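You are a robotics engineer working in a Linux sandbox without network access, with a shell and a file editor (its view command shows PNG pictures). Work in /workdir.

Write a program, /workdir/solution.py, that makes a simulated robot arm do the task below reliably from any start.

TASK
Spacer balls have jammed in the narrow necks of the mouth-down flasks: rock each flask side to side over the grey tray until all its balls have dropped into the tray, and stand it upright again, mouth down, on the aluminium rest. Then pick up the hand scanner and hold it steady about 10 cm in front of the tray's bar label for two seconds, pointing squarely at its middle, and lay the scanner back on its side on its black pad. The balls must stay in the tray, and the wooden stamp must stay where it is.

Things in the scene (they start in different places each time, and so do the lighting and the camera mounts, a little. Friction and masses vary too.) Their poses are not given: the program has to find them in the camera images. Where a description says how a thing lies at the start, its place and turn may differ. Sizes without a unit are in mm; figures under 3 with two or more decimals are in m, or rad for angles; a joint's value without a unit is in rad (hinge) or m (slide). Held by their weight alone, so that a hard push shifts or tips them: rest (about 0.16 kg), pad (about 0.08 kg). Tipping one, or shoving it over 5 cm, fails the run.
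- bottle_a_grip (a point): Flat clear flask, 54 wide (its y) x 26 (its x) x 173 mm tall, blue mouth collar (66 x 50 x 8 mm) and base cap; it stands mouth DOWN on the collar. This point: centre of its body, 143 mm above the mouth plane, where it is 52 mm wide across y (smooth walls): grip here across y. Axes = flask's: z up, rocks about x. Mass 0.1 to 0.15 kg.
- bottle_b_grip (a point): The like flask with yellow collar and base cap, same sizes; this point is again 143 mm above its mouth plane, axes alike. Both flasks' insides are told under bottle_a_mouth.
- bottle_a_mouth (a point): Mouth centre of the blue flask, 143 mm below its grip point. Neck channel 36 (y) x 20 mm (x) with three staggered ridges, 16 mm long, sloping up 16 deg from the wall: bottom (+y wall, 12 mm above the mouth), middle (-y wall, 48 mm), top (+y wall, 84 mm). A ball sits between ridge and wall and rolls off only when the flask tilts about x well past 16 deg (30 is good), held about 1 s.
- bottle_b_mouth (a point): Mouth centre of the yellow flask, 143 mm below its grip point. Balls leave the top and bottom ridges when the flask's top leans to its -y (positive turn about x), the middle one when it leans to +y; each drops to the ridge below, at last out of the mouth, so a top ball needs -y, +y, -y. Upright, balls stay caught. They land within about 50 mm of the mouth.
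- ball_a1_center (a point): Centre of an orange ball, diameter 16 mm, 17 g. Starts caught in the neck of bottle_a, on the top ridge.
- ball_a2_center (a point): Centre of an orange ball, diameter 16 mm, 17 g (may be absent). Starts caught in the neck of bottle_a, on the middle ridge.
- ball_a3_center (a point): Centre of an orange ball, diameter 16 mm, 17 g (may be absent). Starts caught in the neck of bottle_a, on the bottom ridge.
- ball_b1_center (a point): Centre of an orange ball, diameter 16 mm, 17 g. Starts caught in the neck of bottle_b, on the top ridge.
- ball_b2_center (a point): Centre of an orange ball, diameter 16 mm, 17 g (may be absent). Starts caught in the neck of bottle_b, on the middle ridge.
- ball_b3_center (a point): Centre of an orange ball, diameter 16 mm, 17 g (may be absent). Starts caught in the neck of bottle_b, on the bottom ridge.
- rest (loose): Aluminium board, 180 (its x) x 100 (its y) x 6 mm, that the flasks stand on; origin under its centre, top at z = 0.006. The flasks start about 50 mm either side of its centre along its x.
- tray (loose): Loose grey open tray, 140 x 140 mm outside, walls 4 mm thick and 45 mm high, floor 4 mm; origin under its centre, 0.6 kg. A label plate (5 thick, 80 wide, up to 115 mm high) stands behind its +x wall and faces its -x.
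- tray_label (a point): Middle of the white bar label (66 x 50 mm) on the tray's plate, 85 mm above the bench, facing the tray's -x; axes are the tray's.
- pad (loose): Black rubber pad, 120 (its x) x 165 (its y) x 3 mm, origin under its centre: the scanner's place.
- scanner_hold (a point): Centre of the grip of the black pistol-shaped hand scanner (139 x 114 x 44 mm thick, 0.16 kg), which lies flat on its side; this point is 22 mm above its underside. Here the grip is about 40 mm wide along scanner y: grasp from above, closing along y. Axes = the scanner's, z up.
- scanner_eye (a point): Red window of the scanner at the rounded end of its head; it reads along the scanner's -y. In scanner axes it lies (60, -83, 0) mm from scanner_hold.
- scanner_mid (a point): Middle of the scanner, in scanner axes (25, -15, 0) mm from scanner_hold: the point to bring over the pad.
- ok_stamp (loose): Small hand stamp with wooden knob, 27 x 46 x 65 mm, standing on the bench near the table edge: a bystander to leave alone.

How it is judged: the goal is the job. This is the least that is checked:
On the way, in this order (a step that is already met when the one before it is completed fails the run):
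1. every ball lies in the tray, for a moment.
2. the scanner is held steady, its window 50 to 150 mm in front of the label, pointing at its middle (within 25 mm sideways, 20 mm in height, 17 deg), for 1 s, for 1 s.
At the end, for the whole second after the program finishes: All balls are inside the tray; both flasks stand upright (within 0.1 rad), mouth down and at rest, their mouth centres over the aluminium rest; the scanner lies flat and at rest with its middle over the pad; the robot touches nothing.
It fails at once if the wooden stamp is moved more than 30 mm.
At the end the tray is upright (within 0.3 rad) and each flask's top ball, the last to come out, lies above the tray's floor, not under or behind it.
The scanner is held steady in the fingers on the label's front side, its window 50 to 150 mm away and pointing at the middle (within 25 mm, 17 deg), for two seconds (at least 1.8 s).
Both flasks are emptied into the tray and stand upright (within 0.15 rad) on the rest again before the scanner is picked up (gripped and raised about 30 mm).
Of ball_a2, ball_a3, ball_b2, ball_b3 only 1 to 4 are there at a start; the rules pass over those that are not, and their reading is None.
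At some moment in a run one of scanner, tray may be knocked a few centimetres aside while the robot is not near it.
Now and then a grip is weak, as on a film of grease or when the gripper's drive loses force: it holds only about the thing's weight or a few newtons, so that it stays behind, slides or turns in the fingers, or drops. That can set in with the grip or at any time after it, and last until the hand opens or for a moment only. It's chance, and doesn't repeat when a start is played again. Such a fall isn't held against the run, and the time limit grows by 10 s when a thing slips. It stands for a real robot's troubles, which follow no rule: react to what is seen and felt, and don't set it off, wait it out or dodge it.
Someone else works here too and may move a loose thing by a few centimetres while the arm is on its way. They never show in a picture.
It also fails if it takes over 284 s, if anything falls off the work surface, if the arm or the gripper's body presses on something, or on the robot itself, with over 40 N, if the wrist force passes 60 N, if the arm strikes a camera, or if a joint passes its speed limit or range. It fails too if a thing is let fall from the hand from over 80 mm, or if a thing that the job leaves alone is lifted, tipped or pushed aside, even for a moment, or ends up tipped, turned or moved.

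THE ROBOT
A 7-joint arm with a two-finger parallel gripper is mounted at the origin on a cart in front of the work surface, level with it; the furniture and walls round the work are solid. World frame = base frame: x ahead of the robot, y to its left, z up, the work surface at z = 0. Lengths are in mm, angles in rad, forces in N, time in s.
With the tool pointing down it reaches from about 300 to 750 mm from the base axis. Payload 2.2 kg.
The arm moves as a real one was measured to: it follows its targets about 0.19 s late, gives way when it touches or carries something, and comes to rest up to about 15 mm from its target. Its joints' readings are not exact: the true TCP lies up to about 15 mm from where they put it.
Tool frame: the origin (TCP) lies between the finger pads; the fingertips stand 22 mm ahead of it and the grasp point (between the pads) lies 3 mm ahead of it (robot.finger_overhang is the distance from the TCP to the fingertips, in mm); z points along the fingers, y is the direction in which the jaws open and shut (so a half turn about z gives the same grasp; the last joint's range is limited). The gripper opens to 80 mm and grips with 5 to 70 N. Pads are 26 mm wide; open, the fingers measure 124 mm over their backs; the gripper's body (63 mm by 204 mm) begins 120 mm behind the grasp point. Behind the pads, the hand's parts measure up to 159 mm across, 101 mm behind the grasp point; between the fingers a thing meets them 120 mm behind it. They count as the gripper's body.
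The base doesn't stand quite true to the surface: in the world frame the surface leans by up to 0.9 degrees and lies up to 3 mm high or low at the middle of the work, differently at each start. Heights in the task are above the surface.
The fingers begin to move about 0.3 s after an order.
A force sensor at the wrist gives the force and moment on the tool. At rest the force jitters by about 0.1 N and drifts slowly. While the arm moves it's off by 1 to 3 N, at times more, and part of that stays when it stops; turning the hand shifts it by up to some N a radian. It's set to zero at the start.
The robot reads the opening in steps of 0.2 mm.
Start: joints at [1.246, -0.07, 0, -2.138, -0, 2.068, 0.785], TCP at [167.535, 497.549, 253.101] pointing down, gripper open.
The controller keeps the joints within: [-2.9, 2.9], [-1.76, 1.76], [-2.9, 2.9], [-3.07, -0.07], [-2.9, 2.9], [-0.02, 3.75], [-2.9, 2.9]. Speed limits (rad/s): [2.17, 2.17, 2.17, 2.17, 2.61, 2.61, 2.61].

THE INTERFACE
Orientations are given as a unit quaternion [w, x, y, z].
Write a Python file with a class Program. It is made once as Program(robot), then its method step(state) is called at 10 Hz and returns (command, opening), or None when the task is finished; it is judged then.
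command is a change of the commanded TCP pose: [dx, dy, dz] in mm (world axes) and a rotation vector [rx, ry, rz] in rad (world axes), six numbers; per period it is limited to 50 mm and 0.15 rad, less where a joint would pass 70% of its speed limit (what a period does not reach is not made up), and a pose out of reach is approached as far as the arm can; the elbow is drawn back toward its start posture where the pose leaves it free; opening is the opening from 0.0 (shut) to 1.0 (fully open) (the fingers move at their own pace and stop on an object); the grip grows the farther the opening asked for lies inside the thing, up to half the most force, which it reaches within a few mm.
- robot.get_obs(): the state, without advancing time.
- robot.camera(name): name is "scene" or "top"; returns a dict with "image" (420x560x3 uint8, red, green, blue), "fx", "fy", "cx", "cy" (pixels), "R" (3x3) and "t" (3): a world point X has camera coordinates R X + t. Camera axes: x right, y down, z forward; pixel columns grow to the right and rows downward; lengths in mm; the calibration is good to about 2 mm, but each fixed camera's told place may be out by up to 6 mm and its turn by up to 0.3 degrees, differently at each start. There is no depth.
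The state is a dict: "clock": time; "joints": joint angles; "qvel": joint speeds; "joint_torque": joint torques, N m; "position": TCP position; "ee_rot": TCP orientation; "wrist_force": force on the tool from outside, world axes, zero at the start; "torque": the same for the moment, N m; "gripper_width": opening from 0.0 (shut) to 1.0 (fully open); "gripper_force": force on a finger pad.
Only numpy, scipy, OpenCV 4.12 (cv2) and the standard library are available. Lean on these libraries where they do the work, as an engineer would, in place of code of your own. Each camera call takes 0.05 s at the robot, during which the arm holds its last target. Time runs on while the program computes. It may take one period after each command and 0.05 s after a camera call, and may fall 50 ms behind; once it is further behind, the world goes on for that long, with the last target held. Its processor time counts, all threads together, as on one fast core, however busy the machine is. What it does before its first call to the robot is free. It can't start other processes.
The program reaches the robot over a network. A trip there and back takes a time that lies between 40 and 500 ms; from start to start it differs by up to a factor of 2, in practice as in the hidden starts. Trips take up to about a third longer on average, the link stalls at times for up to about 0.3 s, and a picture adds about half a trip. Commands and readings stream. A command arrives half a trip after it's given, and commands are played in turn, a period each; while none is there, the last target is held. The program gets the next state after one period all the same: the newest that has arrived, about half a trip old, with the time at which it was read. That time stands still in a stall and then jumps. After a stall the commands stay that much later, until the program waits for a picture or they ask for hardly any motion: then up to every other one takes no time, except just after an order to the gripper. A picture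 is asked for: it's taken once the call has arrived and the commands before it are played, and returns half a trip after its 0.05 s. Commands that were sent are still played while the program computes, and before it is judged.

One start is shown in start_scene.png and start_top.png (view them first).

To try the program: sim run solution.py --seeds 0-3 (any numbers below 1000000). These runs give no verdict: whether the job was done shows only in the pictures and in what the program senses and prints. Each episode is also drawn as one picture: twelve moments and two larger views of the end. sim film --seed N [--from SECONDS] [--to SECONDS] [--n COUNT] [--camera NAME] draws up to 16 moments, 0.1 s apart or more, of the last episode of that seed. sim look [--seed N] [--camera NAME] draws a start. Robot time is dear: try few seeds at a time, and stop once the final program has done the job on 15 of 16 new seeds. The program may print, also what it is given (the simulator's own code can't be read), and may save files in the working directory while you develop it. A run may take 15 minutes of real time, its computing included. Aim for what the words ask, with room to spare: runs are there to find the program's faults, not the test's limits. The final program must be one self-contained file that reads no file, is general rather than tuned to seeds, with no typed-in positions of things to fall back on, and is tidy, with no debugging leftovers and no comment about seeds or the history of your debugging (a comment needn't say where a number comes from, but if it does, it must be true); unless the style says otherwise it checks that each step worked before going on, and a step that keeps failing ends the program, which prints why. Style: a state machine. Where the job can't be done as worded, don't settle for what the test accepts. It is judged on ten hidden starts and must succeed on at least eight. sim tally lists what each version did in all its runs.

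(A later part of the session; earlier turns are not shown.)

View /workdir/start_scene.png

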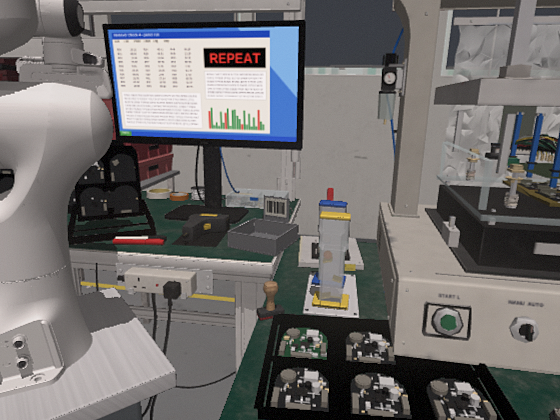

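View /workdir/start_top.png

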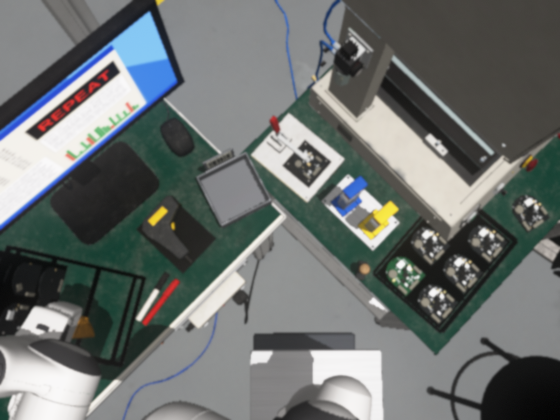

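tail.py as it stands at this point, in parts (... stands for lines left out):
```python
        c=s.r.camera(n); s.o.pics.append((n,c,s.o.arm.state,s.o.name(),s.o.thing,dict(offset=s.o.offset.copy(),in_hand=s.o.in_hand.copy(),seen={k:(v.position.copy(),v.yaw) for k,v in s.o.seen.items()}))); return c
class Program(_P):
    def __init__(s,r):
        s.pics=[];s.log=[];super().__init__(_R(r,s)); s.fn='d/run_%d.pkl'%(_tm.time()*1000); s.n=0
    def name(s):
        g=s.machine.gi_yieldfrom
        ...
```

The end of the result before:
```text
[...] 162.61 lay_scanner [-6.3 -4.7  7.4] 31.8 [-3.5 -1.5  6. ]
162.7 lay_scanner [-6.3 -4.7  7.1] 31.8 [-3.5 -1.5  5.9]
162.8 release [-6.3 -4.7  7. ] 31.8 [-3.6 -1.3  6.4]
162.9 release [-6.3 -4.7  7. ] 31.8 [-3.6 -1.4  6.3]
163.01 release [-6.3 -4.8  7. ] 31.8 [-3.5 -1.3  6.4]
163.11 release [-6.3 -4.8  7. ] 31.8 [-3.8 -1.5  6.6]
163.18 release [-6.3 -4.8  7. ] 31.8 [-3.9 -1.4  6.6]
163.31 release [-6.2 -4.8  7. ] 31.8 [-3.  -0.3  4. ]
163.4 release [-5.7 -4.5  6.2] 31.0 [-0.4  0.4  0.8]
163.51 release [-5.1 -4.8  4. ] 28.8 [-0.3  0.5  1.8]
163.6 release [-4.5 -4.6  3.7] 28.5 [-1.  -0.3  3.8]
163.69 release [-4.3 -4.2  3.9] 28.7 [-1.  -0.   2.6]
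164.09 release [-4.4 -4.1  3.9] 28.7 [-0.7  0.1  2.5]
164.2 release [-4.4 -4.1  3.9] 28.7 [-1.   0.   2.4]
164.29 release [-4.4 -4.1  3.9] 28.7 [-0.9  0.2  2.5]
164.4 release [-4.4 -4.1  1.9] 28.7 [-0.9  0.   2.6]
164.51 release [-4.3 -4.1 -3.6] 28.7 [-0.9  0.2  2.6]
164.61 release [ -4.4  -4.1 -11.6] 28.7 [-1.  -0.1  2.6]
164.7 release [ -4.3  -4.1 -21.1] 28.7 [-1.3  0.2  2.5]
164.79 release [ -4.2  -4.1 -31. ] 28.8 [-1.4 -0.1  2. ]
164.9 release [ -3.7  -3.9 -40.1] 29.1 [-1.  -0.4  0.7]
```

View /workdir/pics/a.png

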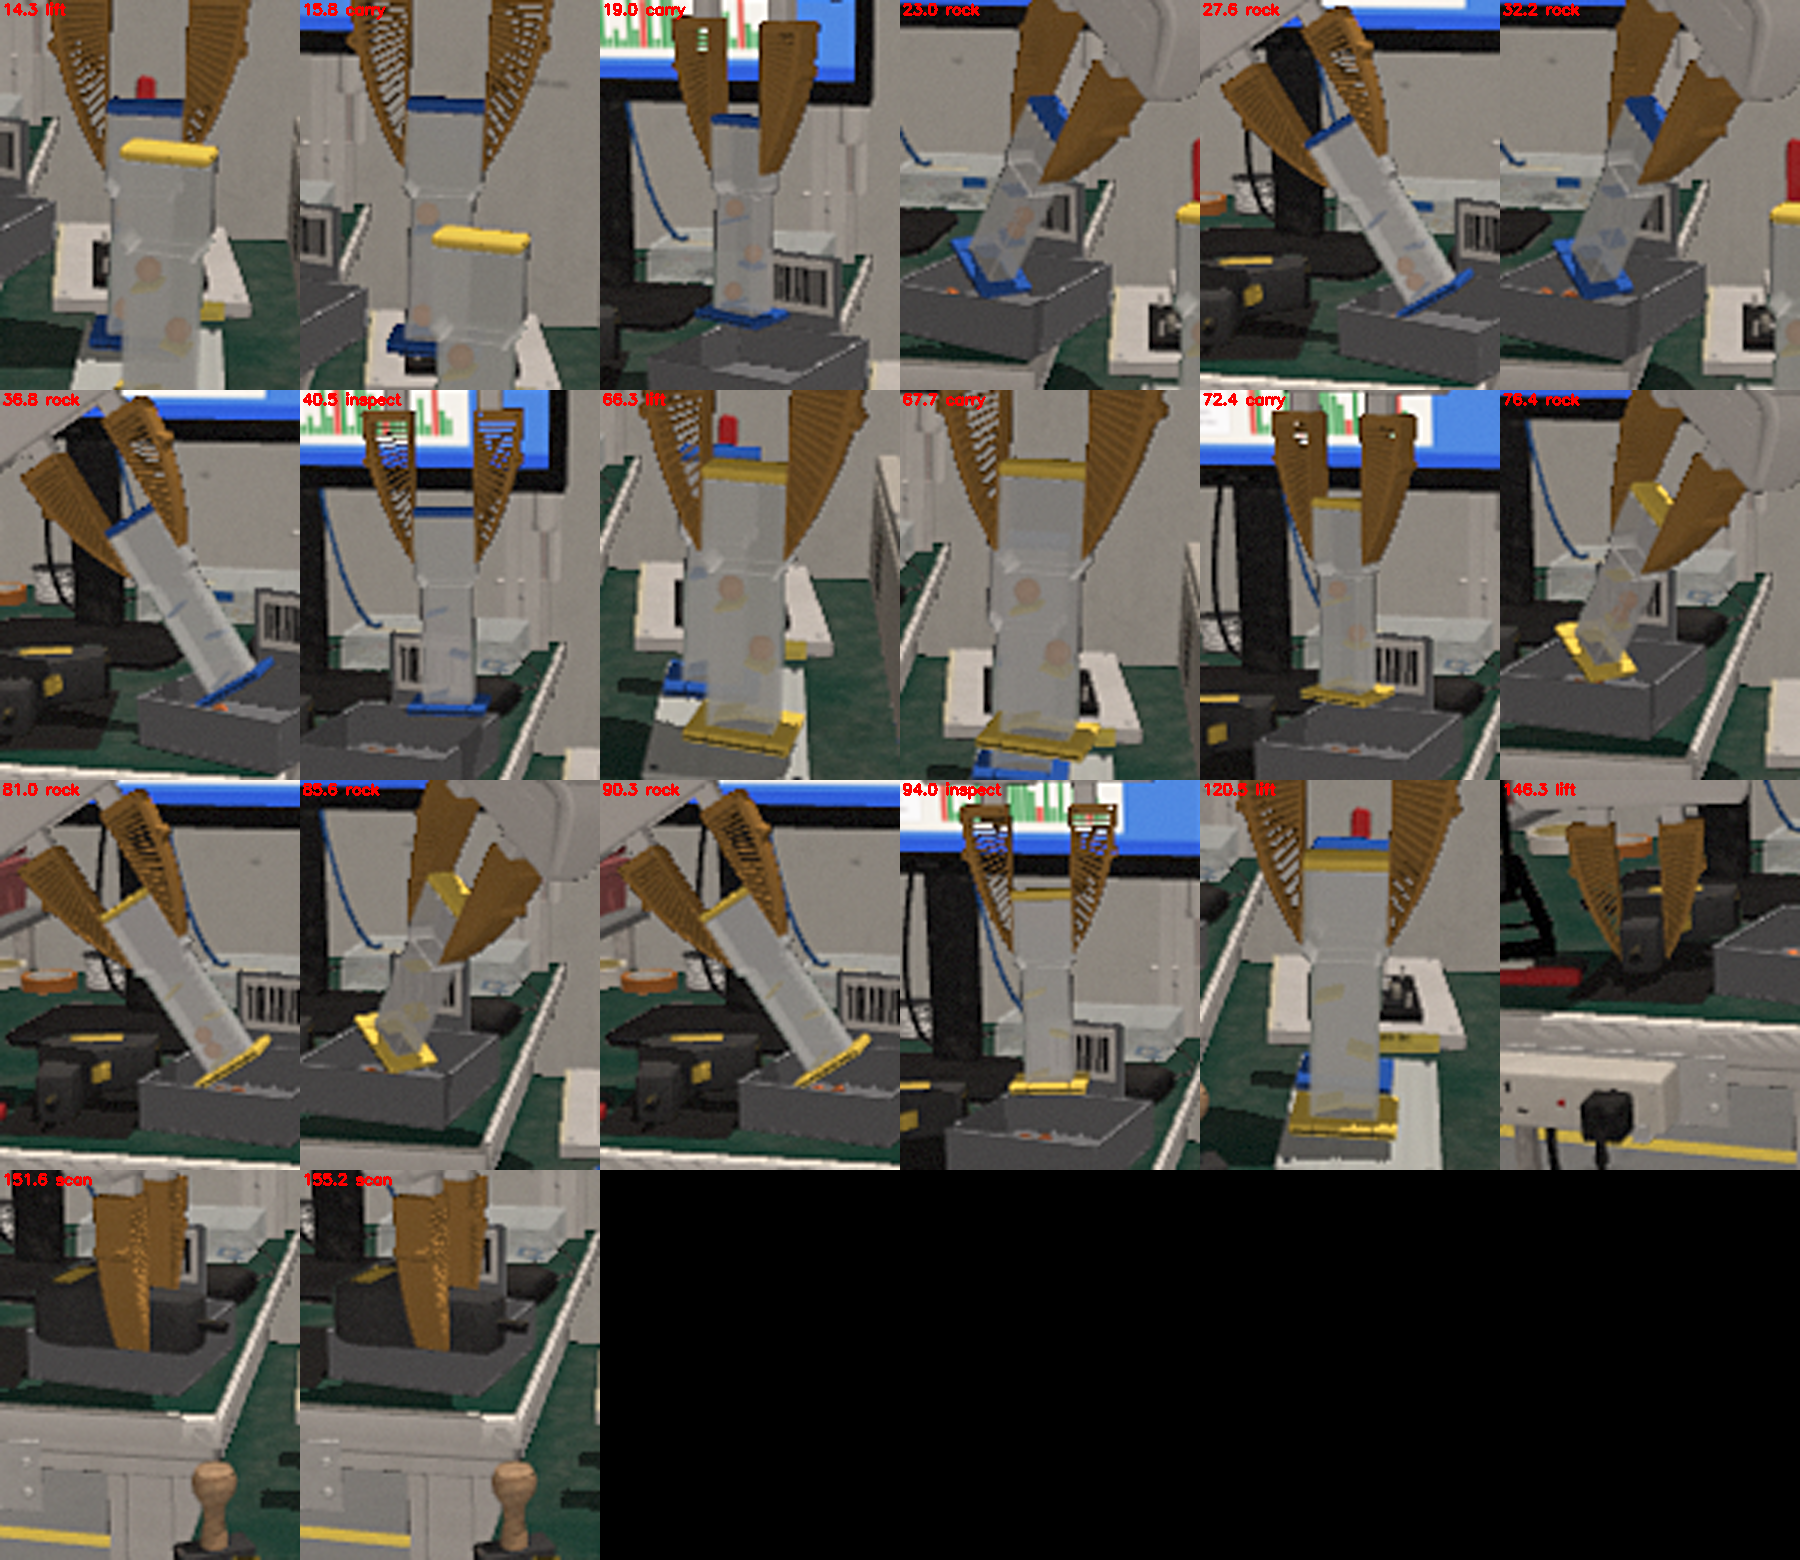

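```bash
cd /workdir; python3 - <<'E'
s=open('solution.py').read()
def rep(a,b,n=1):
    global s
    assert s.count(a)>=1,a
    s=s.replace(a,b)
def between(a,b,new):
    global s
    i=s.index(a); j=s.index(b,i) if b else len(s)
    s=s[:i]+new+s[j:]
rep("NECK = [(box((0, 34, 96), (0, 0, -80)), 1.0)]","FLASK_BODY = [box((26, 52, 60), (0, 0, 0))]\nNECK = [(box((0, 34, 92), (0, 0, -80)), 1.0)]")
rep("SCANNER_MARKS = [(box((14, 11, 14), (15, -28, 0)), 0.7), (box((20, 50, 1), (60, -22, 22.5)), 1.0)]",
"TRIGGER = [(box((12, 12, 14), (15, -30, 0)), 0.5)]\nPATCH = [(box((20, 50, 1), (60, -22, 22.5)), 1.0)]")
between("    width: float = 0.0 ","# ------------------------------------------------------------------------------- vision",'''

@dataclass(frozen=True)
class Grip:
    """How a thing is taken."""
    opening: float  # of the hand as it comes down
    width: float    # between the pads once gripped
    above: float    # the TCP's height over the thing's origin
    body: list      # the parts between the fingers
    mark: tuple     # (field, shape) by which it is watched in the hand


MODELS = {name: Model(149.0, (name, COLLAR + CAP), (name, CAP), np.pi, 0.7) for name in FLASKS}
MODELS["tray"] = Model(45.0, ("edges", TRAY_ABOVE), ("edges", TRAY_ASIDE), 2 * np.pi, 0.22)
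MODELS["scanner"] = Model(25.0, ("yellow", TRIGGER + PATCH), ("yellow", TRIGGER + PATCH), 2 * np.pi, 0.6)
GRIPS = {name: Grip(80.0, 51.0, 3.0, FLASK_BODY, (name, CAP)) for name in FLASKS}
GRIPS["scanner"] = Grip(72.0, 40.0, 6.0, SCANNER_BODY, ("yellow", PATCH))


''')
rep('''        if name == "white":
            return val * (1 - sat)
        if name == "black":
            return np.clip(1 - self.field("green") / 0.25, 0, 1) * np.clip((0.5 - val) / 0.1, 0, 1)
        if name == "red":
            return cv2.GaussianBlur((self.rgb[..., 0] - self.rgb[..., 1]) / (val + 0.05), (0, 0), 1.0)
''','''        if name == "mat edges":  # where the bench's green mat meets something dark
            return edge_field(np.minimum(self.field("green") / 0.3, 1)) * (val < 0.4)[..., None]
        if name == "red":
            r, g, b = cv2.split(self.rgb)
            return cv2.GaussianBlur((r - g - 0.25 * np.maximum(g - b, 0)) / (val + 0.05), (0, 0), 1.0)
''')
rep('''        if name == "edges":
            patch =''','''        if name.endswith("edges"):
            patch =''')
rep("        every = np.vstack(outlines)\n","        every = np.vstack([outline for outline, (_, shade) in zip(outlines, shape) if shade > 0])\n")
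between("def cross(","def spread",'''def cross(top_origin, top_ray, side_origin, side_ray):
    """The point on the scene camera's ray, the sharper one, that is nearest the top camera's."""
    depth = np.linalg.lstsq(np.c_[side_ray, -top_ray], top_origin - side_origin, rcond=None)[0][0]
    return side_origin + depth * side_ray


''')
rep("cross((top.origin, top.ray(top.project(above.position))), (side.origin, side.ray(pixel)))","cross(top.origin, above.position - top.origin, side.origin, side.ray(pixel))")
between("def fit_pad","def count_balls",'''def has_moved(model, last, side):
    """Whether the scene camera sees a thing elsewhere than when it was last found."""
    stayed, _ = side.match(*model.aside, last.position, turn(last.yaw), 1)
    best, pixel = max((side.match(*model.aside, last.position, turn(yaw), 28) for yaw in spread(last.yaw, 24, 8)),
                      key=lambda fit: fit[0])
    distance = np.linalg.norm(side.on_plane(pixel, last.position[2]) - last.position)
    print(f"DBG moved {distance:.1f} {stayed:.2f} {best:.2f}")
    return distance > 7 and best > 1.15 * stayed


def fit_board(top, look, guess, yaw, bias):
    """Find the rest or the pad near a guess; `bias` is that of the things on it."""
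    board = max((fit_above(top, look, at_height(guess - bias, 0.0), yaw + twist, 26) for twist in (-0.35, 0.35)),
                key=lambda s: s.score)
    board.position += bias
    return board


''')
rep("PAD = box((120, 165, 3), (0, 0, 1.5))","PAD = [(box((120, 165, 3), (0, 0, 1.5)), 1.0)]")
rep("    pixel: np.ndarray = None  # of its origin in the scene camera\n    bias: np.ndarray = None   #","    bias: np.ndarray = None  #")
rep("min(above.score, score), pixel, position","min(above.score, score), position")
rep("return (orange > 0.25).sum() * top.scale(tray.position) ** 2 / (np.pi * 8 ** 2)","""return (orange > 0.25).sum() * top.scale(tray.position) ** 2 / (np.pi * 8 ** 2)


def holds_balls(side, position, rotation):
    \"\"\"Whether a ball shows, as a reddish spot, through the neck of a flask at a pose.\"\"\"
    red = side.inside("red", NECK, position, rotation)
    print(f"DBG red {np.percentile(red, 99) - np.median(red):.3f}")
    return np.percentile(red, 99) - np.median(red) > 0.05""")
between("# ------------------------------------------------------------------------------- motion",None,open('/dev/stdin').read() if 0 else '@@')
open('head.py','w').write(s[:-2])
E
cat > body.py <<'E'
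# ------------------------------------------------------------------------------- motion

HAND_DOWN = Rotation.from_rotvec([np.pi, 0, 0])
FIRM_GRIP = 24.0  # a sound grip presses with about 35


def down(yaw):
    return turn(yaw) * HAND_DOWN


class Fault(Exception):
    """A step did not work."""


class Arm:
    """Motion primitives: generators that yield one command per period."""

    def __init__(self, robot, state):
        self.robot, self.state = robot, state
        self.target, self.target_rotation = self.position.copy(), self.rotation
        self.opening = FULL_OPENING
        self.grip_width = None    # set while a thing is held
        self.need_firm = False    # whether a weakening grip interrupts the motion
        self.weak_periods = 0

    @property
    def position(self):
        return np.asarray(self.state["position"])

    @property
    def rotation(self):
        return Rotation.from_quat(self.state["ee_rot"], scalar_first=True)

    @property
    def width(self):
        return self.state["gripper_width"] * FULL_OPENING

    @property
    def force(self):
        return np.asarray(self.state["wrist_force"])

    @property
    def firm(self):
        return self.state["gripper_force"] > FIRM_GRIP

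    def send(self, position, rotation):
        """Command one period, and watch the grip."""
        command = np.r_[position - self.target, (rotation * self.target_rotation.inv()).as_rotvec()]
        self.target, self.target_rotation = position, rotation
        yield command
        if self.grip_width is None:
            return
        if self.width < self.grip_width - 15:
            self.grip_width = None
            raise Fault("it has dropped from the hand")
        self.weak_periods = 0 if self.firm else self.weak_periods + 1
        if self.need_firm and self.weak_periods >= 4:
            raise Fault("the grip has gone weak")

    def wait(self, seconds):
        for _ in range(round(seconds / PERIOD)):
            yield from self.send(self.target, self.target_rotation)

    def settle(self, at_least=0.6):
        """Wait until the readings, which come late, show arm and fingers at rest."""
        yield from self.wait(at_least)
        for _ in range(12):
            clock, position, width = self.state["clock"], self.position, self.width
            yield from self.wait(0.2)
            fresh = self.state["clock"] - clock > 0.1
            if fresh and np.linalg.norm(self.position - position) < 0.4 and abs(self.width - width) < 0.3:
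                return

    def look(self, *cameras):
        """Come to rest and take pictures; a picture waits for the commands under way."""
        yield from self.wait(0.4)
        views = [View(self.robot.camera(name)) for name in cameras]
        yield from self.wait(0.1)
        return views

    def follow(self, pose_at, seconds, max_force=15.0):
        """Run smoothly through pose_at(0..1); back off if the force changes by over max_force."""
        start = self.force
        for u in np.linspace(0, 1, max(3, int(np.ceil(seconds / PERIOD))) + 1)[1:]:
            yield from self.send(*pose_at(u * u * (3 - 2 * u)))
            push = self.force - start
            if np.linalg.norm(push) > max_force:
                yield from self.move(self.position + 5 * push / np.linalg.norm(push), self.rotation, 300.0, np.inf)
                raise Fault("the hand met something")

    def move(self, position, rotation=None, speed=160.0, max_force=15.0):
        """Go straight to a pose at a mean speed in mm/s."""
        start, start_rotation = self.target, self.target_rotation
        swing = np.zeros(3) if rotation is None else (rotation * start_rotation.inv()).as_rotvec()
        distance = np.linalg.norm(position - start)
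        seconds = max(distance / speed, np.linalg.norm(swing) / 0.6, np.sqrt(distance / 150))
        yield from self.follow(
            lambda u: (start + u * (position - start), Rotation.from_rotvec(u * swing) * start_rotation),
            seconds, max_force)

    def trim(self, position, rotation, tolerance):
        """Take out what the arm falls short of a pose by."""
        for _ in range(3):
            yield from self.settle()
            error, swing = position - self.position, rotation * self.rotation.inv()
            if np.linalg.norm(error) < tolerance and swing.magnitude() < 0.008 * tolerance:
                return
            yield from self.move(self.target + error, swing * self.target_rotation)
        yield from self.settle()

    def set_opening(self, opening):
        self.opening = opening
        yield from self.settle(1.2)

    def touch_down(self, height):
        """Sink until the load rests on something, expected with the TCP at `height`."""
        yield from self.settle()
        free, lowest = self.force[2], self.target[2] - self.position[2] + height - 14
        for _ in range(3):
            while self.target[2] > lowest and self.position[2] > height - 2 and self.force[2] < free + 2.5:
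                yield from self.send(self.target - 1.2 * UP, self.target_rotation)
            yield from self.settle()
            if self.force[2] > free + 1.5:
                break
        pressing = self.force[2] - free
        print(f"DBG touch {self.position[2] - height:.1f} mm, {pressing:.1f} N")
        if pressing > 5.0:
            yield from self.move(self.target + UP * min((pressing - 3.0) / 2, 10.0), max_force=np.inf)


# ------------------------------------------------------------------------------ the job

LOOKOUT = np.array([310.0, 30.0, 260.0])  # from here the arm hides nothing from either camera
TRAVEL_HEIGHT = 245.0                     # of the empty hand: clears the flasks
TEST_LIFT = 22.0
CARRY_LIFT = 75.0                         # takes a thing's underside well over the tray's walls
SIDESTEP = 80.0                           # round the other flask
POUR_HEIGHT = 16.0                        # of the mouth over the tray's rim
LEAN = np.radians(33)
LEAN_INWARD = np.radians(22)              # leans point a little toward the base, clear of the furniture
LEAN_HOLD = 1.3
SCAN_DISTANCE = 100.0
SCAN_TIME = 2.5
MAX_TRIES = 4


class State(Enum):
    SURVEY = auto()
    APPROACH = auto()
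    GRASP = auto()
    LIFT = auto()
    PUT_BACK = auto()
    CARRY = auto()
    ROCK = auto()
    INSPECT = auto()
    STAND_FLASK = auto()
    AIM = auto()
    SCAN = auto()
    LAY_SCANNER = auto()
    RELEASE = auto()
    DONE = auto()
    FAILED = auto()


# Where to go when a state faults with the thing still in the hand. Otherwise: RELEASE.
PUT_DOWN_AFTER = {State.LIFT: State.PUT_BACK, State.CARRY: State.STAND_FLASK, State.ROCK: State.STAND_FLASK,
                  State.INSPECT: State.STAND_FLASK, State.STAND_FLASK: State.STAND_FLASK,
                  State.AIM: State.LAY_SCANNER, State.SCAN: State.LAY_SCANNER,
                  State.LAY_SCANNER: State.LAY_SCANNER}


class Program:
    def __init__(self, robot):
        self.robot = robot
        self.arm = None
        self.machine = self.run()
        self.seen = {}              # name -> Sighting
        self.offset = np.zeros(3)   # where the cameras see the hand, less where the joints put it
        self.thing = None           # name of the thing being worked on
        self.in_hand = np.zeros(3)  # its origin in the tool frame
        self.hand_to_thing = None   # its rotation in the tool frame
        self.finished = set()       # flasks that are empty, and the scanner once it has scanned
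        self.failures = Counter()

    def step(self, state):
        if self.arm is None:
            self.arm = Arm(self.robot, state)
        self.arm.state = state
        command = next(self.machine, None)
        return None if command is None else (command, self.arm.opening / FULL_OPENING)

    def say(self, text):
        print(f"{self.arm.state['clock']:6.1f} s  {text}")

    def run(self):
        state = State.SURVEY
        while state not in (State.DONE, State.FAILED):
            self.arm.need_firm = state in (State.LIFT, State.CARRY, State.ROCK, State.AIM, State.SCAN)
            try:
                state = yield from getattr(self, state.name.lower())()
            except Fault as fault:
                state = self.retry(state, self.recovery(state), fault)

    def recovery(self, state):
        if self.arm.grip_width is not None:
            return PUT_DOWN_AFTER.get(state, State.RELEASE)
        return State.SURVEY if state in (State.SURVEY, State.APPROACH) else State.RELEASE

    def retry(self, state, then, why):
        """Count a failure of `state` and go on with `then`, unless it keeps failing."""
        self.say(f"{state.name} ({self.thing}): {why}")
        self.failures[state, self.thing] += 1
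        if self.failures[state, self.thing] < MAX_TRIES:
            return then
        self.say(f"giving up: {state.name} keeps failing: {why}")
        return State.FAILED

    # Seeing

    def find(self, name, top, side):
        """Update a thing's pose: near where it was, or failing that anywhere."""
        model, last = MODELS[name], self.seen.get(name)
        found = last and refine(model, top, side, last.position, last.yaw, 26)
        if not found or found.score < model.least_score:
            found = search(model, top, side)
        if found.score < model.least_score:
            raise Fault(f"cannot find the {name} one" if name in FLASKS else f"cannot find the {name}")
        self.seen[name] = found

    def find_rest(self, top):
        blue, yellow = (self.seen[name] for name in FLASKS)
        last = self.seen.get("rest") or Sighting((blue.position + yellow.position) / 2,
                                                 bearing(blue.position - yellow.position), 0.0)
        rest = fit_board(top, ("edges", REST), last.position, last.yaw, (blue.bias + yellow.bias) / 2)
        if turn(rest.yaw).apply([0, 1, 0]) @ rest.position > 0:
            rest.yaw = wrap(rest.yaw + np.pi)  # its +y side is the one toward the robot
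        self.seen["rest"] = rest

    def find_pad(self, top):
        scanner = self.seen["scanner"]
        last = self.seen.get("pad") or Sighting(scanner.point(MID), scanner.yaw + np.pi / 2, 0.0)
        self.seen["pad"] = fit_board(top, ("mat edges", PAD), last.position, last.yaw, scanner.bias)

    def has_moved(self, name, side):
        return has_moved(MODELS[name], self.seen[name], side)

    def find_hand(self, top, side):
        """Measure the offset between cameras and joints, from the wrist cover and the fingers."""
        position, rotation = self.arm.position, self.arm.rotation
        to_cover = rotation.apply(WRIST_COVER)
        cover_score, cover = top.match("edges", WRIST, position + to_cover, rotation, 16)
        finger_score, tcp = side.match("brown", fingers(self.arm.width), position, rotation, 14)
        if cover_score < 0.3 or finger_score < 0.6:
            raise Fault("cannot see the hand")
        self.offset = cross(top.origin - to_cover, top.ray(cover), side.origin, side.ray(tcp)) - position
        self.say(f"DBG hand {cover_score:.2f} {finger_score:.2f} offset {self.offset.round(1)}")

    def held_pose(self):
        """Where the cameras should see the thing in the hand."""
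        rotation = self.arm.rotation
        return self.arm.position + self.offset + rotation.apply(self.in_hand), rotation * self.hand_to_thing

    def watch_hold(self, side):
        """Measure anew where the fingers are, and the thing between them. Returns how far it has sunk."""
        arm, grip = self.arm, GRIPS[self.thing]
        name, mark = grip.mark

        def shift(field, wanted, covers):
            """How far tool-frame parts are seen from their expected place, given what may hide them."""
            tcp = arm.position + self.offset
            shape = sorted([(part, 1.0) for part in wanted] + [(part, 0.0) for part in covers],
                           key=lambda p: -np.linalg.norm(tcp + arm.rotation.apply(p[0].mean(0)) - side.origin))
            score, pixel = side.match(field, shape, tcp, arm.rotation, 6 if field == "brown" else 24)
            return score, side.origin + side.ray(pixel) * np.linalg.norm(tcp - side.origin) - tcp

        def in_tool(parts):
            return [self.in_hand + self.hand_to_thing.apply(part) for part in parts]

        jaws = [part for part, _ in fingers(arm.width)]
        score, drift = shift("brown", jaws, in_tool(grip.body))
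        if score > 0.6:
            self.offset += drift
        score2, slide = shift(name, in_tool(part for part, _ in mark), jaws)
        self.say(f"DBG hold {score:.2f} {drift.round(1)} {score2:.2f} {slide.round(1)} w {arm.width:.1f} f {arm.state['gripper_force']:.1f}")
        sunk = -slide[2] if score2 > 0.4 and slide[2] < -3.5 else 0.0
        self.in_hand[2] += sunk
        return self.in_hand[2] - grip.above

    def check_hold(self, side):
        if self.watch_hold(side) > 8:
            raise Fault("it has slipped in the fingers")

    # Poses

    def tool_pose(self, position, rotation):
        """The TCP pose that puts the held thing at a pose given as the cameras see it."""
        tool = rotation * self.hand_to_thing.inv()
        return position - self.offset - tool.apply(self.in_hand), tool

    def carry_to(self, position, yaw, speed=120.0):
        yield from self.arm.move(*self.tool_pose(position, turn(yaw)), speed)

    def grip_pose(self):
        thing = self.seen[self.thing]
        position = thing.position - self.offset + GRIPS[self.thing].above * UP
        return position, down(outward(thing.yaw, position))

    def other_flask(self):
        return self.seen[FLASKS[1 - FLASKS.index(self.thing)]]

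    def flask_place(self):
        """The held flask's spot on the rest: the free end, a little toward the robot."""
        rest = self.seen["rest"]
        other = rest.local(self.other_flask().position)
        spot = rest.point([-np.sign(other[0]) * np.clip(100 - abs(other[0]), 48, 62), 8.0, 0.0])
        return at_height(spot, self.seen[self.thing].position[2]), outward(rest.yaw, spot)

    def carry_flask(self, goal, yaw):
        """Take the flask level to above `goal`, passing the other one on the robot's side."""
        rest, height = self.seen["rest"], self.seen[self.thing].position[2] + CARRY_LIFT
        here = self.arm.target + self.offset + self.arm.target_rotation.apply(self.in_hand)
        start, end, other = (rest.local(p) for p in (here, goal, self.other_flask().position))
        ahead = np.sign(end[0] - start[0])
        if ahead * start[0] < ahead * other[0] + 50 and ahead * end[0] > ahead * other[0]:
            for x in (other[0] - 55 * ahead, other[0] + 55 * ahead):
                if ahead * x > ahead * start[0]:
                    yield from self.carry_to(at_height(rest.point([x, other[1] + SIDESTEP, 0]), height),
                                             outward(rest.yaw, here))
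        yield from self.carry_to(at_height(goal, height), yaw)

    def rock_pose(self, share):
        """The TCP pose with the mouth over the tray's middle and a share (-1..1) of the full lean."""
        tray = self.seen["tray"]
        rotation = turn(bearing(tray.position) - share * LEAN_INWARD) * Rotation.from_rotvec([share * LEAN, 0, 0])
        return self.tool_pose(tray.position + POUR_HEIGHT * UP - rotation.apply(MOUTH), rotation)

    def scan_pose(self):
        tray = self.seen["tray"]
        yaw = tray.yaw + np.pi / 2
        return tray.point(LABEL - (SCAN_DISTANCE, 0, 0)) - turn(yaw).apply(EYE), yaw

    def scanner_place(self):
        """A pose along the pad, near its middle, that keeps scanner and fingers off the tray."""
        pad, tray, scanner = self.seen["pad"], self.seen["tray"], self.seen["scanner"]
        along = scanner.yaw + wrap(pad.yaw + np.pi / 2 - scanner.yaw, np.pi)
        outline = np.vstack(SCANNER_BODY + [box((30, 110, 0), (0, 0, 0))])
        walls = cv2.convexHull(np.float32(tray.point(TRAY_RIM)[:, :2]))
        options = []
        for dx, dy, twist in product(range(-30, 31, 10), range(-30, 31, 10), (-0.3, 0.0, 0.3)):
            position = pad.point([dx, dy, 0]) - turn(along + twist).apply(MID)
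            hull = cv2.convexHull(np.float32(position + turn(along + twist).apply(outline))[:, :2].copy())
            gap = min(-cv2.pointPolygonTest(a, corner.tolist(), True)
                      for a, b in ((walls, hull), (hull, walls)) for corner in b[:, 0])
            options.append((np.hypot(dx, dy) + 40 * abs(twist) + 4 * max(0, 15 - gap), position, along + twist))
        _, position, yaw = min(options, key=lambda option: option[0])
        return at_height(position, scanner.position[2]), yaw

    def rise(self):
        """Bring the held thing upright and up to carrying height where it is."""
        position, rotation = self.held_pose()
        height = self.seen[self.thing].position[2] + CARRY_LIFT
        yield from self.carry_to(at_height(position, height), bearing(rotation.apply([1, 0, 0])))

    def set_down(self, place, yaw):
        """Put the held thing down gently from carrying height, allowing for any slip."""
        side, = yield from self.arm.look("scene")
        self.watch_hold(side)
        position, rotation = self.tool_pose(place, turn(yaw))
        yield from self.arm.move(position + 14 * UP, rotation, 70.0, 8.0)
        yield from self.arm.trim(position + 14 * UP, rotation, 3.0)
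        yield from self.arm.touch_down(position[2])
        self.seen[self.thing].position, self.seen[self.thing].yaw = place, yaw

    # States

    def survey(self):
        """Look at everything from the lookout, check the work so far and choose what is next."""
        arm = self.arm
        if arm.target[2] < TRAVEL_HEIGHT - 10:
            yield from arm.move(at_height(arm.target, TRAVEL_HEIGHT), max_force=np.inf)
        yield from arm.move(LOOKOUT, down(np.radians(45)), 200.0)
        top, side = yield from arm.look("top", "scene")
        for name in MODELS:
            self.find(name, top, side)
        self.find_rest(top)
        self.find_pad(top)
        rest, pad, tray = self.seen["rest"], self.seen["pad"], self.seen["tray"]
        self.say("DBG " + " | ".join(f"{n} {s.position.round()} {np.degrees(s.yaw):.0f} {s.score:.2f}" for n, s in self.seen.items()))
        balls = count_balls(top, tray)
        self.say(f"{balls:.1f} balls in the tray; finished: {sorted(self.finished)}")
        if round(balls) < len(self.finished & set(FLASKS)):
            return self.retry(State.SURVEY, State.SURVEY, "the balls are not in the tray")
        for name in sorted(FLASKS, key=lambda n: np.linalg.norm(self.seen[n].position - tray.position)):
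            if name not in self.finished or np.any(np.abs(rest.local(self.seen[name].position)[:2]) > (75, 32)):
                self.thing = name
                return State.APPROACH
        if "scanner" not in self.finished or np.any(np.abs(pad.local(self.seen["scanner"].point(MID))[:2]) > (45, 62)):
            self.thing = "scanner"
            return State.APPROACH
        self.say("done")
        return State.DONE

    def approach(self):
        """Hover over the thing and find the hand there."""
        arm = self.arm
        arm.opening = GRIPS[self.thing].opening
        position, rotation = self.grip_pose()
        yield from arm.move(at_height(position, TRAVEL_HEIGHT), rotation, 200.0)
        yield from arm.move(position + 85 * UP)
        top, side = yield from arm.look("top", "scene")
        self.find_hand(top, side)
        if self.has_moved(self.thing, side):
            raise Fault("it has been moved")
        return State.GRASP

    def grasp(self):
        """Line up just over the thing, see that it is still there, come down and grip firmly."""
        arm, grip, thing = self.arm, GRIPS[self.thing], self.seen[self.thing]
        position, rotation = self.grip_pose()
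        yield from arm.move(position + 62 * UP, rotation)
        yield from arm.trim(position + 62 * UP, rotation, 3.0)
        side, = yield from arm.look("scene")
        if self.has_moved(self.thing, side):
            raise Fault("it has been moved")
        yield from arm.move(arm.target + position - arm.position, speed=45.0, max_force=8.0)
        yield from arm.trim(position, rotation, 2.0)
        yield from arm.set_opening(0.0)
        if not arm.firm:
            self.say(f"weak grip ({arm.state['gripper_force']:.0f} N): gripping again")
            yield from arm.set_opening(grip.opening)
            yield from arm.set_opening(0.0)
        if abs(arm.width - grip.width) > 7:
            raise Fault(f"the fingers stopped at {arm.width:.0f} mm")
        arm.grip_width = arm.width
        self.in_hand = arm.rotation.inv().apply(thing.position - self.offset - arm.position) * (1, 0, 1)
        self.say(f"DBG in hand {self.in_hand.round(1)} w {arm.width:.1f} F {arm.force.round(1)}")
        yaw = outward(thing.yaw, position) if self.thing in FLASKS else thing.yaw
        self.hand_to_thing = rotation.inv() * turn(yaw)
        return State.LIFT

    def lift(self):
        """Raise the thing a little and see that it comes along."""
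        arm = self.arm
        inward = turn(self.seen["rest"].yaw).apply([0, 4.0, 0]) if self.thing in FLASKS else 0.0
        yield from arm.move(arm.target + TEST_LIFT * UP + inward, speed=30.0)
        side, = yield from arm.look("scene")
        self.check_hold(side)
        if self.thing == "scanner":
            return State.LAY_SCANNER if self.thing in self.finished else State.AIM
        return State.STAND_FLASK if self.thing in self.finished else State.CARRY

    def put_back(self):
        """Lower a badly held thing to where it was just taken from."""
        yield from self.arm.touch_down(self.seen[self.thing].position[2] - self.offset[2] + self.in_hand[2])
        return State.RELEASE

    def carry(self):
        """Take the flask over the tray, looking at the tray before and after the trip."""
        arm, flask = self.arm, self.seen[self.thing]
        inward = turn(self.seen["rest"].yaw).apply([0, 10.0, 0])
        yield from self.carry_flask(flask.position + inward, outward(flask.yaw, flask.position))
        top, side = yield from arm.look("top", "scene")
        self.check_hold(side)
        self.find("tray", top, side)
        tray = self.seen["tray"]
        yield from self.carry_flask(tray.position, bearing(tray.position))
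        side, = yield from arm.look("scene")
        self.check_hold(side)
        holds_balls(side, *self.held_pose())  # DBG
        if self.has_moved("tray", side):
            return self.retry(State.CARRY, State.CARRY, "the tray has been moved")
        return State.ROCK

    def rock(self):
        """Lean right and left twice about the mouth, which frees a top ball whichever way it faces."""
        arm = self.arm
        yield from arm.move(*self.rock_pose(0), speed=60.0)
        shares = (0, 1, -1, 1, -1, 0)
        for start, end in zip(shares, shares[1:]):
            yield from arm.follow(lambda u: self.rock_pose(start + u * (end - start)), 0.8 + abs(end - start))
            yield from arm.wait(LEAN_HOLD if end else 0.0)
        return State.INSPECT

    def inspect(self):
        """Turn the flask's face toward the scene camera and look for balls in its neck."""
        arm, tray = self.arm, self.seen["tray"]
        height = self.seen[self.thing].position[2] + CARRY_LIFT
        yield from self.carry_to(at_height(tray.position, height), bearing(tray.position) + 0.5)
        top, side = yield from arm.look("top", "scene")
        slipped = self.watch_hold(side) > 8
        self.find_rest(top)
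        other = FLASKS[1 - FLASKS.index(self.thing)]
        if self.has_moved(other, side):
            self.find(other, top, side)
        if holds_balls(side, *self.held_pose()):
            return self.retry(State.INSPECT, State.STAND_FLASK if slipped else State.ROCK, "a ball is still in it")
        self.finished.add(self.thing)
        return State.STAND_FLASK

    def stand_flask(self):
        place, yaw = self.flask_place()
        yield from self.rise()
        yield from self.carry_flask(place, yaw)
        yield from self.set_down(place, yaw)
        return State.RELEASE

    def aim(self):
        """Look at the tray once more, then bring the scanner's window squarely before the label."""
        arm, scanner = self.arm, self.seen["scanner"]
        yield from self.rise()
        yield from self.carry_to(scanner.position + CARRY_LIFT * UP, scanner.yaw)
        top, side = yield from arm.look("top", "scene")
        self.check_hold(side)
        if self.has_moved("tray", side):
            self.find("tray", top, side)
        position, yaw = self.scan_pose()
        yield from self.carry_to(position + 12 * UP, yaw)
        top, side = yield from arm.look("top", "scene")  # DBG top
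        self.check_hold(side)
        if self.has_moved("tray", side):
            return self.retry(State.AIM, State.AIM, "the tray has been moved")
        yield from self.carry_to(position, yaw)
        yield from arm.trim(*self.tool_pose(position, turn(yaw)), 4.0)
        return State.SCAN

    def scan(self):
        """Hold still, then check that scanner and tray have stayed where they should be."""
        yield from self.arm.wait(SCAN_TIME)
        side, = yield from self.arm.look("scene")
        self.check_hold(side)
        if self.has_moved("tray", side):
            return self.retry(State.SCAN, State.AIM, "the tray has been moved")
        self.finished.add("scanner")
        return State.LAY_SCANNER

    def lay_scanner(self):
        place, yaw = self.scanner_place()
        yield from self.rise()
        yield from self.carry_to(place + CARRY_LIFT * UP, yaw)
        yield from self.set_down(place, yaw)
        return State.RELEASE

    def release(self):
        """Open the hand and draw it straight up."""
        arm = self.arm
        arm.grip_width = None
        yield from arm.set_opening(GRIPS[self.thing].opening)
        yield from arm.move(arm.target + 60 * UP, speed=70.0, max_force=np.inf)
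        return State.SURVEY
E
python3 - <<'E'
h=open('/workdir/head.py').read()
h=h.replace('''def at_height(''','''def outward(yaw, point):
    """Of a yaw and its opposite, the one that at `point` faces away from the base."""
    return bearing(point) + wrap(yaw - bearing(point), np.pi)


def at_height(''')
open('/workdir/solution.py','w').write(h+open('/workdir/body.py').read())
E
rm head.py body.py
sed -i "s/s.fn='d\/run_%d.pkl'%(_tm.time()\*1000)/s.fn='d\/run_%d.pkl'%(_tm.time_ns()\/\/1000)/" tail.py
cat > t3.py <<'E'
from show import *
import solution as S, types
from solution import *
def draw(v,shape,s,im,x0,y0,k):
    for part,_ in shape:
        q=(v.project(s.point(part))-[x0,y0]+.5)*k-.5
        cv2.polylines(im,[cv2.convexHull(q.astype(np.int32))],True,(255,0,0))
prs=[(s['top'],s['scene']) for s in starts()]
L,P=load(sorted(glob.glob('d/run*'))[0])
prs+=[(a[1],b[1]) for a,b in zip(P,P[1:]) if a[3]=='survey' and a[0]=='top'][1:]
o=[]
for t,c in prs:
    t=View(t);c=View(c);p=Program(None)
    for n in MODELS:p.find(n,t,c)
    p.find_rest(t);p.find_pad(t)
    print(" | ".join(f"{n} {s.position.round()} {np.degrees(s.yaw):.0f} {s.score:.2f}" for n, s in p.seen.items()))
    a=up((t.rgb[130:290,120:430]**.7*255).astype(np.uint8),2)
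    p.seen['rest'].position-=p.seen['blue'].bias;p.seen['pad'].position-=p.seen['scanner'].bias
    draw(t,REST,p.seen['rest'],a,120,130,2);draw(t,PAD,p.seen['pad'],a,120,130,2)
    pl,y=p.scanner_place(); draw(t,[(b,1) for b in SCANNER_BODY],Sighting(pl,y,0),a,120,130,2)
    o.append(a)
save('a',grid(o,3))
p=Program(None)
for n,c,st,s,th,d in P:
    if n=='scene' and s in('lift','carry','inspect','scan'):
        p.arm=Arm(None,st);p.thing=th;p.offset=d['offset'].copy();p.in_hand=d['in_hand'].copy();p.hand_to_thing=HAND_DOWN.inv();v=View(c)
        p.watch_hold(v)
        if th!='scanner':holds_balls(v,*p.held_pose())
        has_moved(MODELS['tray'],Sighting(*d['seen']['tray'],0),v)
save('b',up([x for x in P if x[3]=='scan' and x[0]=='top'][0][1]['image'][100:330,100:400],4))
E
python3 t3.py
```

View /workdir/pics/a.png

View /workdir/pics/b.png

```text
blue [527. -73. 147.] 42 0.93 | yellow [ 464. -156.  147.] 30 0.95 | tray [532. 181.  41.] 23 0.37 | scanner [388. 346.  24.] 60 0.82 | rest [ 496. -111.   -2.] 44 0.47 | pad [405. 331.  -1.] 145 0.46
blue [ 578. -134.  145.] 49 0.91 | yellow [ 503. -208.  144.] 53 0.94 | tray [541. 212.  43.] 17 0.33 | scanner [396. 336.  21.] 60 0.87 | rest [ 542. -169.   -4.] 45 0.38 | pad [426. 324.  -4.] 144 0.53
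blue [ 548. -120.  152.] 57 0.90 | yellow [ 473. -191.  151.] 43 0.94 | tray [541. 212.  53.] 17 0.36 | scanner [392. 321.  34.] 60 0.87 | rest [ 510. -150.    3.] 48 0.47 | pad [413. 323.   9.] 145 0.56
blue [ 596. -132.  144.] 49 0.91 | yellow [ 511. -188.  143.] 44 0.94 | tray [543. 213.  45.] 25 0.40 | scanner [414. 357.  27.] 54 0.82 | rest [ 552. -158.   -6.] 41 0.38 | pad [443. 337.   2.] 145 0.50
blue [518. -74. 145.] 40 0.91 | yellow [ 451. -133.  145.] 45 0.91 | tray [565. 221.  45.] 22 0.42 | scanner [418. 345.  25.] 24 0.85 | rest [ 485. -104.   -4.] 41 0.47 | pad [434. 330.   0.] 127 0.53
blue [ 469. -152.  155.] 45 0.95 | yellow [533. -76. 154.] 52 0.91 | tray [555. 215.  48.] 17 0.42 | scanner [392. 383.  28.] 43 0.84 | rest [ 497. -118.    5.] 45 0.49 | pad [424. 365.   3.] 140 0.57
blue [ 577. -121.  154.] 44 0.91 | yellow [ 502. -195.  155.] 35 0.89 | tray [549. 213.  52.] 17 0.38 | scanner [409. 362.  32.] 49 0.83 | rest [ 535. -155.    6.] 42 0.48 | pad [428. 338.   7.] 127 0.49
blue [517. -71. 146.] 45 0.93 | yellow [ 451. -147.  144.] 48 0.93 | tray [517. 183.  45.] 28 0.38 | scanner [386. 331.  26.] 34 0.84 | rest [ 480. -105.   -4.] 48 0.50 | pad [405. 320.   1.] 126 0.57
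blue [521. -70. 147.] 42 0.93 | yellow [ 464. -156.  147.] 30 0.94 | tray [507. 229.  41.] 34 0.38 | scanner [387. 347.  24.] 60 0.82 | rest [ 497. -111.   -2.] 44 0.45 | pad [400. 337.  -1.] 139 0.43
blue [521. -70. 147.] 42 0.93 | yellow [ 452. -139.  147.] 43 0.94 | tray [507. 229.  41.] 34 0.38 | scanner [386. 349.  24.] 57 0.82 | rest [ 497. -112.   -2.] 44 0.48 | pad [402. 336.  -1.] 139 0.43
blue [521. -70. 147.] 42 0.93 | yellow [ 472. -111.  147.] 47 0.95 | tray [507. 229.  41.] 34 0.38 | scanner [386. 349.  24.] 57 0.82 | rest [ 498. -112.   -2.] 44 0.52 | pad [402. 336.  -1.] 139 0.43
blue [521. -70. 147.] 42 0.93 | yellow [ 472. -112.  147.] 48 0.95 | tray [507. 229.  42.] 34 0.39 | scanner [370. 324.  23.] 46 0.82 | rest [ 498. -112.   -2.] 43 0.52 | pad [402. 333.  -2.] 138 0.43
  14.3 s  DBG hold 0.92 [-0.4  0.  -1.1] 0.91 [-0.4 -1.6 -5.8] w 51.3 f 10.3
DBG red 0.093
DBG moved 3.5 0.37 0.37
  15.8 s  DBG hold 0.92 [-0.3  0.2 -0.4] 0.91 [ 0.4 -0.2  0.4] w 51.3 f 10.3
DBG red 0.095
DBG moved 3.5 0.37 0.37
  19.0 s  DBG hold 0.93 [-1.5  1.   0.4] 0.90 [ 0.4 -0.2  0.4] w 51.3 f 10.3
DBG red 0.093
DBG moved 3.7 0.32 0.32
  40.5 s  DBG hold 0.79 [-1.7  1.4  1.5] 0.89 [ 0.7 -0.6 -0.4] w 51.3 f 10.3
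DBG red 0.013
DBG moved 48.2 0.09 0.25
  66.3 s  DBG hold 0.91 [-0.5  0.4 -0.3] 0.92 [ 0.7 -0.2  1.2] w 50.2 f 34.9
DBG red 0.095
DBG moved 2.8 0.39 0.39
  67.7 s  DBG hold 0.94 [-0.3  0.2 -0.3] 0.92 [ 0.4 -0.3  0.3] w 50.2 f 34.9
DBG red 0.094
DBG moved 2.8 0.39 0.39
  72.4 s  DBG hold 0.93 [-1.4  0.9  0.4] 0.89 [ 0.7 -0.4  0.3] w 50.2 f 34.9
DBG red 0.094
DBG moved 3.0 0.30 0.30
  94.0 s  DBG hold 0.81 [-2.6  1.6 -0.1] 0.89 [ 0.7 -0.3  0.9] w 50.2 f 35.0
DBG red 0.016
DBG moved 3.0 0.29 0.29
 120.5 s  DBG hold 0.93 [-0.2  0.1 -0.1] 0.93 [-0.7  1.2  1.4] w 50.2 f 35.0
DBG red 0.004
DBG moved 3.0 0.38 0.38
 146.3 s  DBG hold 0.90 [ 0.3 -0.7 -1.8] 0.69 [ 2.2 -0.4  1.7] w 39.5 f 36.6
DBG moved 3.2 0.38 0.38
 151.6 s  DBG hold 0.94 [ 1.6 -2.  -2.7] 0.81 [-6.   4.7  2.9] w 39.5 f 36.6
DBG moved 172.9 0.16 0.17
 155.2 s  DBG hold 0.95 [ 1.6 -1.9 -2.7] 0.82 [-6.2  4.9  3.1] w 39.5 f 36.6
DBG moved 172.3 0.17 0.17
```

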